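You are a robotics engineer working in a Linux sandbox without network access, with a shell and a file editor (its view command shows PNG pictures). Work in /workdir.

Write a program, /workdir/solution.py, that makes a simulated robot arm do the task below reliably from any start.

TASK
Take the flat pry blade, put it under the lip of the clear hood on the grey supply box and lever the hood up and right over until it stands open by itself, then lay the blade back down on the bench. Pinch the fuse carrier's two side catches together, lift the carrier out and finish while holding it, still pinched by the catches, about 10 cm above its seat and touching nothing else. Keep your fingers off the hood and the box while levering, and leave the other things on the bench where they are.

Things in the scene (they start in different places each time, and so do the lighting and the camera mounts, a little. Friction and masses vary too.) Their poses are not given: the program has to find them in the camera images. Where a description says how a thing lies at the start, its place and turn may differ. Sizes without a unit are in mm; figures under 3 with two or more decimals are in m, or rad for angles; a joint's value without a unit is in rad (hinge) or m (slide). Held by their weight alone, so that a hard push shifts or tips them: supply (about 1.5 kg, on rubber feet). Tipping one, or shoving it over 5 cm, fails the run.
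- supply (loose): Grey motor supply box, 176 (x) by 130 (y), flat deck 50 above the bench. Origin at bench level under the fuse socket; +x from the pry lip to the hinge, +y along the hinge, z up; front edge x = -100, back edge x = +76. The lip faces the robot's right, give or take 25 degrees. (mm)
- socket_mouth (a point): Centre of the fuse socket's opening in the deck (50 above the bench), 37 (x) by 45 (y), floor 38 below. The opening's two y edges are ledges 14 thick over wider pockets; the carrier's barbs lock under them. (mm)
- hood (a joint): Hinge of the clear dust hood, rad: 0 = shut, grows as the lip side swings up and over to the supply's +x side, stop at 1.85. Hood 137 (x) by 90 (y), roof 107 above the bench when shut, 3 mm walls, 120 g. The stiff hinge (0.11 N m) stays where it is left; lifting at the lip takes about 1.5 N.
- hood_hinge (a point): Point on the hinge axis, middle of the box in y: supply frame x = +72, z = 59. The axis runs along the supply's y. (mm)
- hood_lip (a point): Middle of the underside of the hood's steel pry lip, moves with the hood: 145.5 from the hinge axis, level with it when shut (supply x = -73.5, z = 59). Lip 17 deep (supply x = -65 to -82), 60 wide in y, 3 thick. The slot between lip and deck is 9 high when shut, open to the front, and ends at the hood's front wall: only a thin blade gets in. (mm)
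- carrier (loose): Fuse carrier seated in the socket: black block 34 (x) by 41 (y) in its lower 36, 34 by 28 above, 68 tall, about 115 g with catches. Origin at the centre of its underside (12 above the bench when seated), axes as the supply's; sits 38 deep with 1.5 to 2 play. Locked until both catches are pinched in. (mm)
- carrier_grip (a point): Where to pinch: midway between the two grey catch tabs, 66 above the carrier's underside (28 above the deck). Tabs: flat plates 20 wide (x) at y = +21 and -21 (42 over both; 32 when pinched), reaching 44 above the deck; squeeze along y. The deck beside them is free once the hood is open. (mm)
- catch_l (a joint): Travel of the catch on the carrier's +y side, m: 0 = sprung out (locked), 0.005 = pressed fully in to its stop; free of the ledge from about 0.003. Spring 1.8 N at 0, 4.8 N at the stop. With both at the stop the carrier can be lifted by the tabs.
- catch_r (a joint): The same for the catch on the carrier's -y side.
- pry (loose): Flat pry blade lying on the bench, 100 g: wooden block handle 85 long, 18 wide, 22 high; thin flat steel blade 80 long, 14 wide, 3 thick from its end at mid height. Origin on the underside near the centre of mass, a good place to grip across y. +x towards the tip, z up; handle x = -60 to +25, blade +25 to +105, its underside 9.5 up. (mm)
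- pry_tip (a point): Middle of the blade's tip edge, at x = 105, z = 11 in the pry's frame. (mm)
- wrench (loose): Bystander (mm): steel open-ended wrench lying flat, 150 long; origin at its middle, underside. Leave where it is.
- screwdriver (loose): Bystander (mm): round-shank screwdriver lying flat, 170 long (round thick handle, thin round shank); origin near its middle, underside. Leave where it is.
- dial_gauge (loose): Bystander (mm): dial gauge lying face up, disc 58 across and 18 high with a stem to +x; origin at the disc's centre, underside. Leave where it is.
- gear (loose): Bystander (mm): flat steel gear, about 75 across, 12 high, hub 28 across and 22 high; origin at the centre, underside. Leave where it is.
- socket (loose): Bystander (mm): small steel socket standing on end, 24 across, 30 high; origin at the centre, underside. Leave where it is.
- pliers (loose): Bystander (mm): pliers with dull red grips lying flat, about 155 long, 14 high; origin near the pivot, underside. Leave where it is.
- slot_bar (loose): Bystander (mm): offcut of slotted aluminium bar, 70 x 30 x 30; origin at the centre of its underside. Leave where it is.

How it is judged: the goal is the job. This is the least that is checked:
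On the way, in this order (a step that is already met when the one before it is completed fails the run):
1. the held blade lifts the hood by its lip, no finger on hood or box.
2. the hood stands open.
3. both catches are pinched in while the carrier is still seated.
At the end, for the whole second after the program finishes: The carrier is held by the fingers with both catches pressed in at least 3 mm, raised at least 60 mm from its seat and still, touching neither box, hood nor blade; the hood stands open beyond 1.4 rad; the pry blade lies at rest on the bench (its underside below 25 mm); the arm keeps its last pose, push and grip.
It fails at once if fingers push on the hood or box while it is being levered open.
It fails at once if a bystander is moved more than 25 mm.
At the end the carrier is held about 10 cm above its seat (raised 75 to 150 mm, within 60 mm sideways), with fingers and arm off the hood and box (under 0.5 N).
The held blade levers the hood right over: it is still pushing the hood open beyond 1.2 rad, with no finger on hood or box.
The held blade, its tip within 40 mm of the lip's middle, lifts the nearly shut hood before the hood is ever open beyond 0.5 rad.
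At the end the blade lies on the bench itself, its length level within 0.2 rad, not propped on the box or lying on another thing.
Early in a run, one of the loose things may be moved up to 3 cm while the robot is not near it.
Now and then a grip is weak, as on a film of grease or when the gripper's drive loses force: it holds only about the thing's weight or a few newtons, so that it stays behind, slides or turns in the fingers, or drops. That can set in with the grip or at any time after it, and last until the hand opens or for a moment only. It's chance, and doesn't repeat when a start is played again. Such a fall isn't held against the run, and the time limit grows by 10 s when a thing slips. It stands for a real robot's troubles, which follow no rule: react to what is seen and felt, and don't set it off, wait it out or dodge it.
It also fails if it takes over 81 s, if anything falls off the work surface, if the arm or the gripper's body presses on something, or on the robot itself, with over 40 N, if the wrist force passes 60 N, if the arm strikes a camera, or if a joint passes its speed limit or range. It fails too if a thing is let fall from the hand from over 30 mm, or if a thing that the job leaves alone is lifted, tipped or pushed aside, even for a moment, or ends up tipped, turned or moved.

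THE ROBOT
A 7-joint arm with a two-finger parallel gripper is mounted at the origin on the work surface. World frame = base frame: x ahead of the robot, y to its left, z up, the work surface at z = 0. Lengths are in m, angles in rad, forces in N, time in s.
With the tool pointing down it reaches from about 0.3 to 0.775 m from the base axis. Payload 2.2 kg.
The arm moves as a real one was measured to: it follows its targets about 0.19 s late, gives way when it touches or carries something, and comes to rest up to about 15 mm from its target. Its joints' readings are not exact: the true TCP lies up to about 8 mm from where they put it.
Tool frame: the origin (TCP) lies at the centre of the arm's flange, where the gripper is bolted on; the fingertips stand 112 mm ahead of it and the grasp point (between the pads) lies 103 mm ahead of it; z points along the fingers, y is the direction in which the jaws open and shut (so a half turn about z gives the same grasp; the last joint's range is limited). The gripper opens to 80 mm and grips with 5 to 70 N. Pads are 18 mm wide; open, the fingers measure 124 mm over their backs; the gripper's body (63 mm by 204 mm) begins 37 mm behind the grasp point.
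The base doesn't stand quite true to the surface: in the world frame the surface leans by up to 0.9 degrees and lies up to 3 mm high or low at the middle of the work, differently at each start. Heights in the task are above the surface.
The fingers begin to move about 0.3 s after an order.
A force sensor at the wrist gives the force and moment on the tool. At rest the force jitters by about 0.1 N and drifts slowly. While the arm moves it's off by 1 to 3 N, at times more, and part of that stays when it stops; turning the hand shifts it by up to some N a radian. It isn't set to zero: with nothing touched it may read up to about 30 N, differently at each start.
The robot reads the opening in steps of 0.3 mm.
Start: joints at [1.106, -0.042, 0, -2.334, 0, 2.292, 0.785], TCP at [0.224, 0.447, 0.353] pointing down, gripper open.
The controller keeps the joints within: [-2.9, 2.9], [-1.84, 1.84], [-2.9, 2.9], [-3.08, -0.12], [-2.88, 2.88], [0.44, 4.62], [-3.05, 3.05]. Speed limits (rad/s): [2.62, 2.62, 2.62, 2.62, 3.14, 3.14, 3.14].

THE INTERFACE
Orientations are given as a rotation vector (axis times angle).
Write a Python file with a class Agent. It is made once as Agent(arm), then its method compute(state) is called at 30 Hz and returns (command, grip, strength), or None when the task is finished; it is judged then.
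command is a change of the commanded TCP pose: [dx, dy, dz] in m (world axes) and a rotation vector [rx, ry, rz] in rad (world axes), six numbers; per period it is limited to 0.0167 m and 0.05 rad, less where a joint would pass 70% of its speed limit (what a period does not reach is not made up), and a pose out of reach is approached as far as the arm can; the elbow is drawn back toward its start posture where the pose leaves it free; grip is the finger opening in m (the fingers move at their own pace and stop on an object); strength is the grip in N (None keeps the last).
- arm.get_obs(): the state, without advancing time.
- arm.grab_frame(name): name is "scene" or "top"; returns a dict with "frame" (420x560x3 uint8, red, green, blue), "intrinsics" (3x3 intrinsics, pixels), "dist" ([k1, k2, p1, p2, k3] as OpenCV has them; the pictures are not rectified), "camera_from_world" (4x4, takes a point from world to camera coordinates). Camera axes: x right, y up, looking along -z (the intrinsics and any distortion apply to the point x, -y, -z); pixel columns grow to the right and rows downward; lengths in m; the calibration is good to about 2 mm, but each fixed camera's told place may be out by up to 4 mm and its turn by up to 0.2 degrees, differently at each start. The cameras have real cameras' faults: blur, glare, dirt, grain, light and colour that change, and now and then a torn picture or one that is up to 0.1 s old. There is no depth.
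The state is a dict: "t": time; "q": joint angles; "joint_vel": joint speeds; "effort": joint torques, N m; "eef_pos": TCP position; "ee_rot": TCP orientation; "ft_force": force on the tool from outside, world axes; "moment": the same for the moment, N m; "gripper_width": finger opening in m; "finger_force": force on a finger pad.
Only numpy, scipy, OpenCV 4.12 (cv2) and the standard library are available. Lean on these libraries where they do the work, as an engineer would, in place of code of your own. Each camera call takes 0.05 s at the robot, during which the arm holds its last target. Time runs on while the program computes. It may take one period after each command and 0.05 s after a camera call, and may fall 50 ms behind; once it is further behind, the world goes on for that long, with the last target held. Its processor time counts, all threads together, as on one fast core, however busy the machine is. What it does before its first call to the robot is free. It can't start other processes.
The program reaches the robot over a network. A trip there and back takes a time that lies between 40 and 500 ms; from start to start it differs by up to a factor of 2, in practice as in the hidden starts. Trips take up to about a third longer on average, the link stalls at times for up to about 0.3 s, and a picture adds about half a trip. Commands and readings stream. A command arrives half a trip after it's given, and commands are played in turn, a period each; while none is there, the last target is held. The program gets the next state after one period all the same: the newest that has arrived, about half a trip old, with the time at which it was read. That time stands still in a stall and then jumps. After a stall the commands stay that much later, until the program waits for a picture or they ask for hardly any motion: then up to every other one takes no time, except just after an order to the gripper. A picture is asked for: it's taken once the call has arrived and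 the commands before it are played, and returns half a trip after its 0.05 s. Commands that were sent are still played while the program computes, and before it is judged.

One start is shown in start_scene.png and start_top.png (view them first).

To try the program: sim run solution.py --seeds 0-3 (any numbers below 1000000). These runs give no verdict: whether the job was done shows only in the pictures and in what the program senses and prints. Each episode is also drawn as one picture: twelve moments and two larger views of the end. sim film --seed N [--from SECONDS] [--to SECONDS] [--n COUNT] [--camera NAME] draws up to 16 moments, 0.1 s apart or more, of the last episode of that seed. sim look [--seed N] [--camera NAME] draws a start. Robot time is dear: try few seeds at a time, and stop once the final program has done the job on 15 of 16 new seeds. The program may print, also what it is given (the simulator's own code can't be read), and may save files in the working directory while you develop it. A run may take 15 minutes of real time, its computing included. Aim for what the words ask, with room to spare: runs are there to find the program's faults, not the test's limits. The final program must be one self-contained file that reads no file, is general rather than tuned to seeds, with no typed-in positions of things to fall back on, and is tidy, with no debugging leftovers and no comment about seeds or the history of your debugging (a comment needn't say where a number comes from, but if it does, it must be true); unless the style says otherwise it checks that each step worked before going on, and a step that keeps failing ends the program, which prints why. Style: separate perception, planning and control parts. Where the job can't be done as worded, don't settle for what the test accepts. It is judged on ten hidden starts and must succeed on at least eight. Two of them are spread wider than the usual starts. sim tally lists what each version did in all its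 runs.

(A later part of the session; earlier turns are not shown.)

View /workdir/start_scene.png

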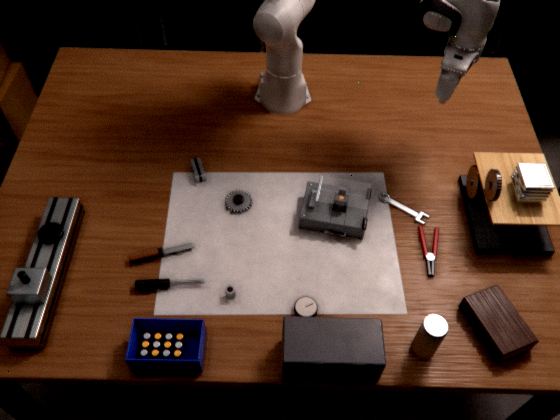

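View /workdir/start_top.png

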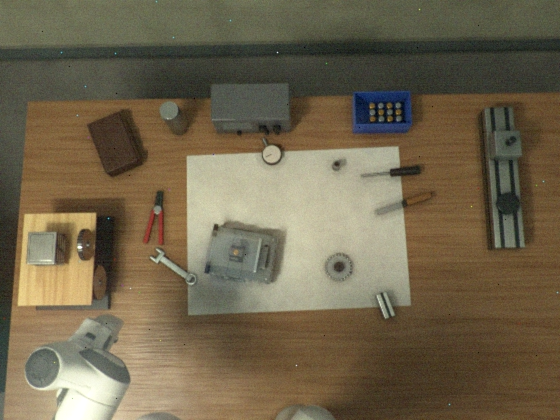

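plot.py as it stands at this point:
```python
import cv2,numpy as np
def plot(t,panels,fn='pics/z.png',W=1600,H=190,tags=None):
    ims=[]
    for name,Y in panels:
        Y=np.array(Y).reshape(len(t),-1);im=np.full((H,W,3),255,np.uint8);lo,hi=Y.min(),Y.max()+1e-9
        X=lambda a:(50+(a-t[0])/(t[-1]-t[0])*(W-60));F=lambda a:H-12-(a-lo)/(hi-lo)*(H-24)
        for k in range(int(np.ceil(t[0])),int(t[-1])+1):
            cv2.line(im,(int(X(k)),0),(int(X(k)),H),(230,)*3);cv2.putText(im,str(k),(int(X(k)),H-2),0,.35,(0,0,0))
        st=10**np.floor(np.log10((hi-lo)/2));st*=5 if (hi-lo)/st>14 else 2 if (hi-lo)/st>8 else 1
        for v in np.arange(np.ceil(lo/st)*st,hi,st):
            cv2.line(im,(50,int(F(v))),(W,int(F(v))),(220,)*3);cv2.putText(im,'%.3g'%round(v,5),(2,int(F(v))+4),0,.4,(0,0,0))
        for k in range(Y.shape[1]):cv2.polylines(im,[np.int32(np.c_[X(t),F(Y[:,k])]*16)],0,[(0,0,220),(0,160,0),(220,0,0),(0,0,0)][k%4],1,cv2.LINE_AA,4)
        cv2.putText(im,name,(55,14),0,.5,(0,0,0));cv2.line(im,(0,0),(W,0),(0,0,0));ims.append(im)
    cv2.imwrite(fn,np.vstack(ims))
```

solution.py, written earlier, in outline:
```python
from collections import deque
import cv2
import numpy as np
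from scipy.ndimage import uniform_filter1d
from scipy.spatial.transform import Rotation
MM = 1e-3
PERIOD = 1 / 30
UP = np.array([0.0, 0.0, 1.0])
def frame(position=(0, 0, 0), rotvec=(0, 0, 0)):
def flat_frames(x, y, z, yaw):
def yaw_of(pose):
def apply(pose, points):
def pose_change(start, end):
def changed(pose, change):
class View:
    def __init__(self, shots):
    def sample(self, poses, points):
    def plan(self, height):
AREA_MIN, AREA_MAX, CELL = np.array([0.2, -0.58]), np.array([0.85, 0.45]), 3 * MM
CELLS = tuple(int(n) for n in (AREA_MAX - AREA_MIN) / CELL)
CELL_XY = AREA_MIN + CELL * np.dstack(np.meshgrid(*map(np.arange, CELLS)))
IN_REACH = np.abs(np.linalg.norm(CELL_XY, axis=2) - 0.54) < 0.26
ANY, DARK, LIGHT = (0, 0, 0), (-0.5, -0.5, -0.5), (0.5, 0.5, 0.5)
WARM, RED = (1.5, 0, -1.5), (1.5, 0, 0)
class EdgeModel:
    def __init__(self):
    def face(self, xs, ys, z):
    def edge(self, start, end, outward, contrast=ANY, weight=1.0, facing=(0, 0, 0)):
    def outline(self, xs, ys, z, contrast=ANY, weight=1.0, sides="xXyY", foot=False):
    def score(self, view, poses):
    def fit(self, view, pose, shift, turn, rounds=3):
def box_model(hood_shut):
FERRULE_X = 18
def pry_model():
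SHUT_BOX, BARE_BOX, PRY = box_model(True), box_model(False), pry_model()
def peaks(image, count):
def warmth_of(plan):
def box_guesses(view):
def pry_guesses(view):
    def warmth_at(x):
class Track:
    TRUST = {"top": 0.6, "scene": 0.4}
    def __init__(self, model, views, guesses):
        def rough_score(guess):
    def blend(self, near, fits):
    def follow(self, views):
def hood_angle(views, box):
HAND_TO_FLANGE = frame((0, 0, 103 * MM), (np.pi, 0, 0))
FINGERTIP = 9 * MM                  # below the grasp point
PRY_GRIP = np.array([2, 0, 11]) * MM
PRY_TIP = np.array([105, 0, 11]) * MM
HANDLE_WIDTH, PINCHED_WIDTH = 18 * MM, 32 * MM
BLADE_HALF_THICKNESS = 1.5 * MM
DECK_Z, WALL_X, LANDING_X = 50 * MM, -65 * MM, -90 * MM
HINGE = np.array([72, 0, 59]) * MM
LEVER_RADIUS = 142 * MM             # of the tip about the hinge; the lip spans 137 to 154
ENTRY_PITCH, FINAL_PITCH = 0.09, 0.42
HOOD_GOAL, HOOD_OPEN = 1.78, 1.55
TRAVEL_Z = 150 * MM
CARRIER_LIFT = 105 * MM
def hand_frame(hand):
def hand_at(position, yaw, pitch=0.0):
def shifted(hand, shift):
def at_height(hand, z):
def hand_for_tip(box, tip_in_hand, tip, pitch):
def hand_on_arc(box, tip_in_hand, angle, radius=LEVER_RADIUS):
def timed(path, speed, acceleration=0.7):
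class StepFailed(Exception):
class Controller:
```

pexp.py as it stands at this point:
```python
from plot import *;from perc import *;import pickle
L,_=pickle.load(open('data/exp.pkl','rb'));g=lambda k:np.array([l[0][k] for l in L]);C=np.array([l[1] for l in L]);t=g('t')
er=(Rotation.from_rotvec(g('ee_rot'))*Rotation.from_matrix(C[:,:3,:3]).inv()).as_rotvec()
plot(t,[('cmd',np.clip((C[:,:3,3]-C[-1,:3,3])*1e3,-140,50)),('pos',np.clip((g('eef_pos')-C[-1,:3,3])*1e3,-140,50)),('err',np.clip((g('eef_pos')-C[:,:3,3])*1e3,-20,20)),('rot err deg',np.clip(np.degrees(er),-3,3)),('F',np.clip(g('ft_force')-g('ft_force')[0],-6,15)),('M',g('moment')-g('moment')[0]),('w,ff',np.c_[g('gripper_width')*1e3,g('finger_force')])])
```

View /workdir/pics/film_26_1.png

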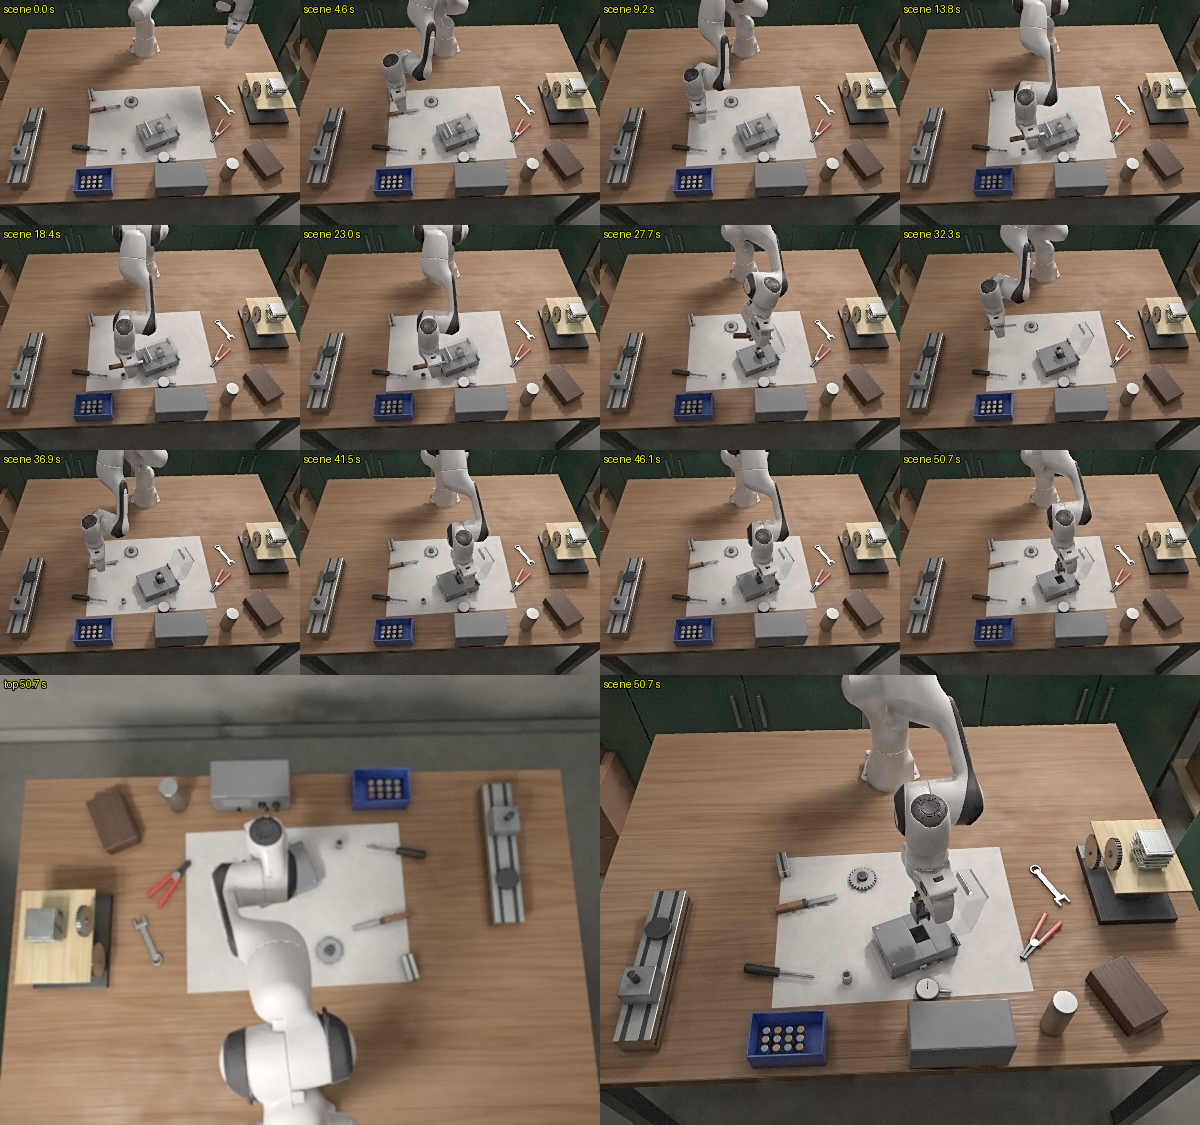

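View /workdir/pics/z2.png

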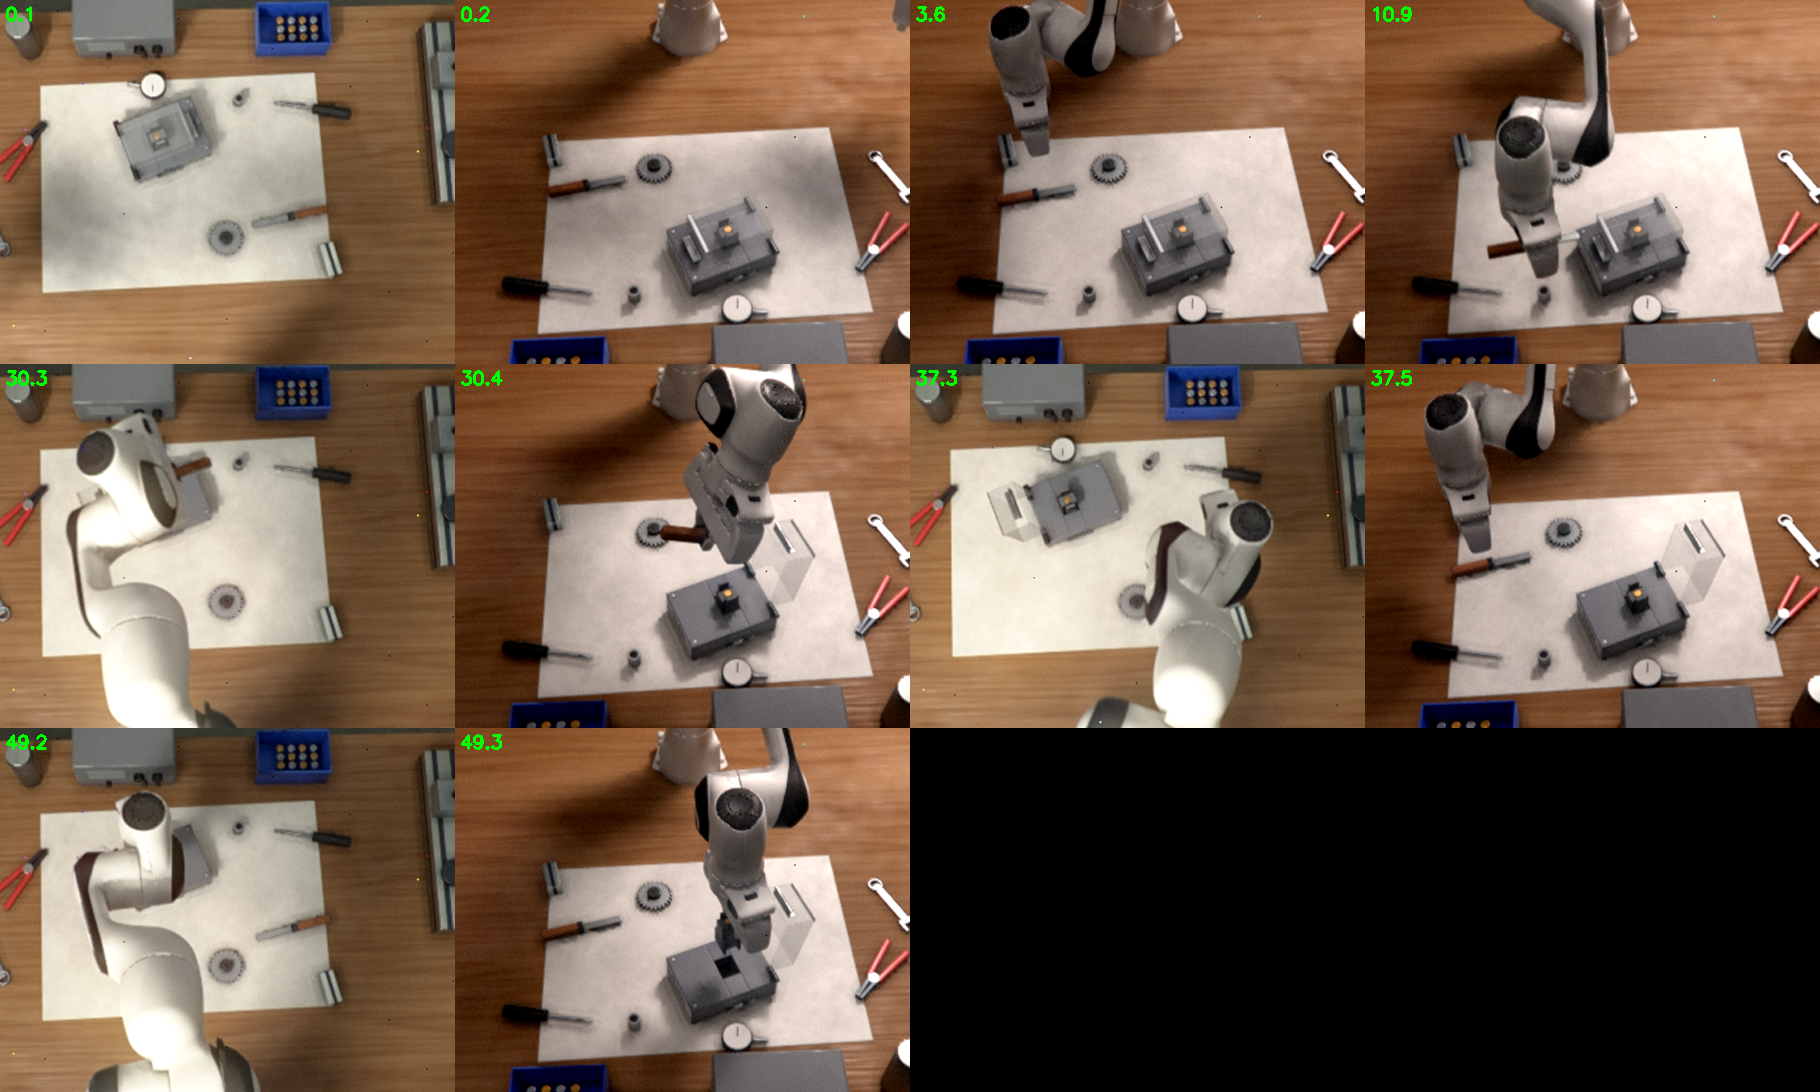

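```bash
cd /workdir; cat > fr.py <<'E'
from plot import *;from solution import *;import pickle
DH=[(0,.333,0),(0,0,-1),(0,.316,1),(.0825,0,1),(-.0825,.384,-1),(0,0,1),(.088,.107,1)]
def jac(q):
    T=np.eye(4);Z=[];O=[]
    for (a,d,al),t in zip(DH,q):
        T=T@frame((a,0,0),(al*np.pi/2,0,0))@frame((0,0,d),(0,0,t));Z.append(T[:3,2]);O.append(T[:3,3])
    return T,np.vstack([np.cross(Z,T[:3,3]-np.array(O)).T,np.array(Z).T])
L,_=pickle.load(open('data/r1.pkl','rb'));C=[changed(hand_frame(l[1]),l[3])@HAND_TO_FLANGE for l in L]
L2,_=pickle.load(open('data/exp.pkl','rb'));C2=[l[1] for l in L2]
print(jac(L[500][0]['q'])[0][:3,3],L[500][0]['eef_pos'])
E=[];V=[]
for LL,CC,d in((L,C,9),(L2,C2,11)):
  for i in range(d,len(LL)):
    st=LL[i][0];T,J=jac(st['q']);E.append(np.linalg.solve(J[:,[0,1,3,4,5,6]],pose_change(T,CC[i-d])));V.append((LL[min(i+2,len(LL)-1)][0]['q']-LL[i-2][0]['q'])*7.5)
E=np.array(E);V=np.array(V)
plot(np.arange(len(E))/30,[('j%d'%(j+1),np.c_[np.clip(E[:,k]*1e3,-20,20),np.clip(V[:,j]*200,-20,20),np.clip(V[:,2]*200,-20,20)*(k==0)]) for k,j in enumerate([0,1,3,4,5,6])],W=1900,H=210)
E
python3 fr.py
```

View /workdir/pics/z.png

```text
[ 0.69308391 -0.11479225  0.17957167] [ 0.69308391 -0.11479225  0.17957167]
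```

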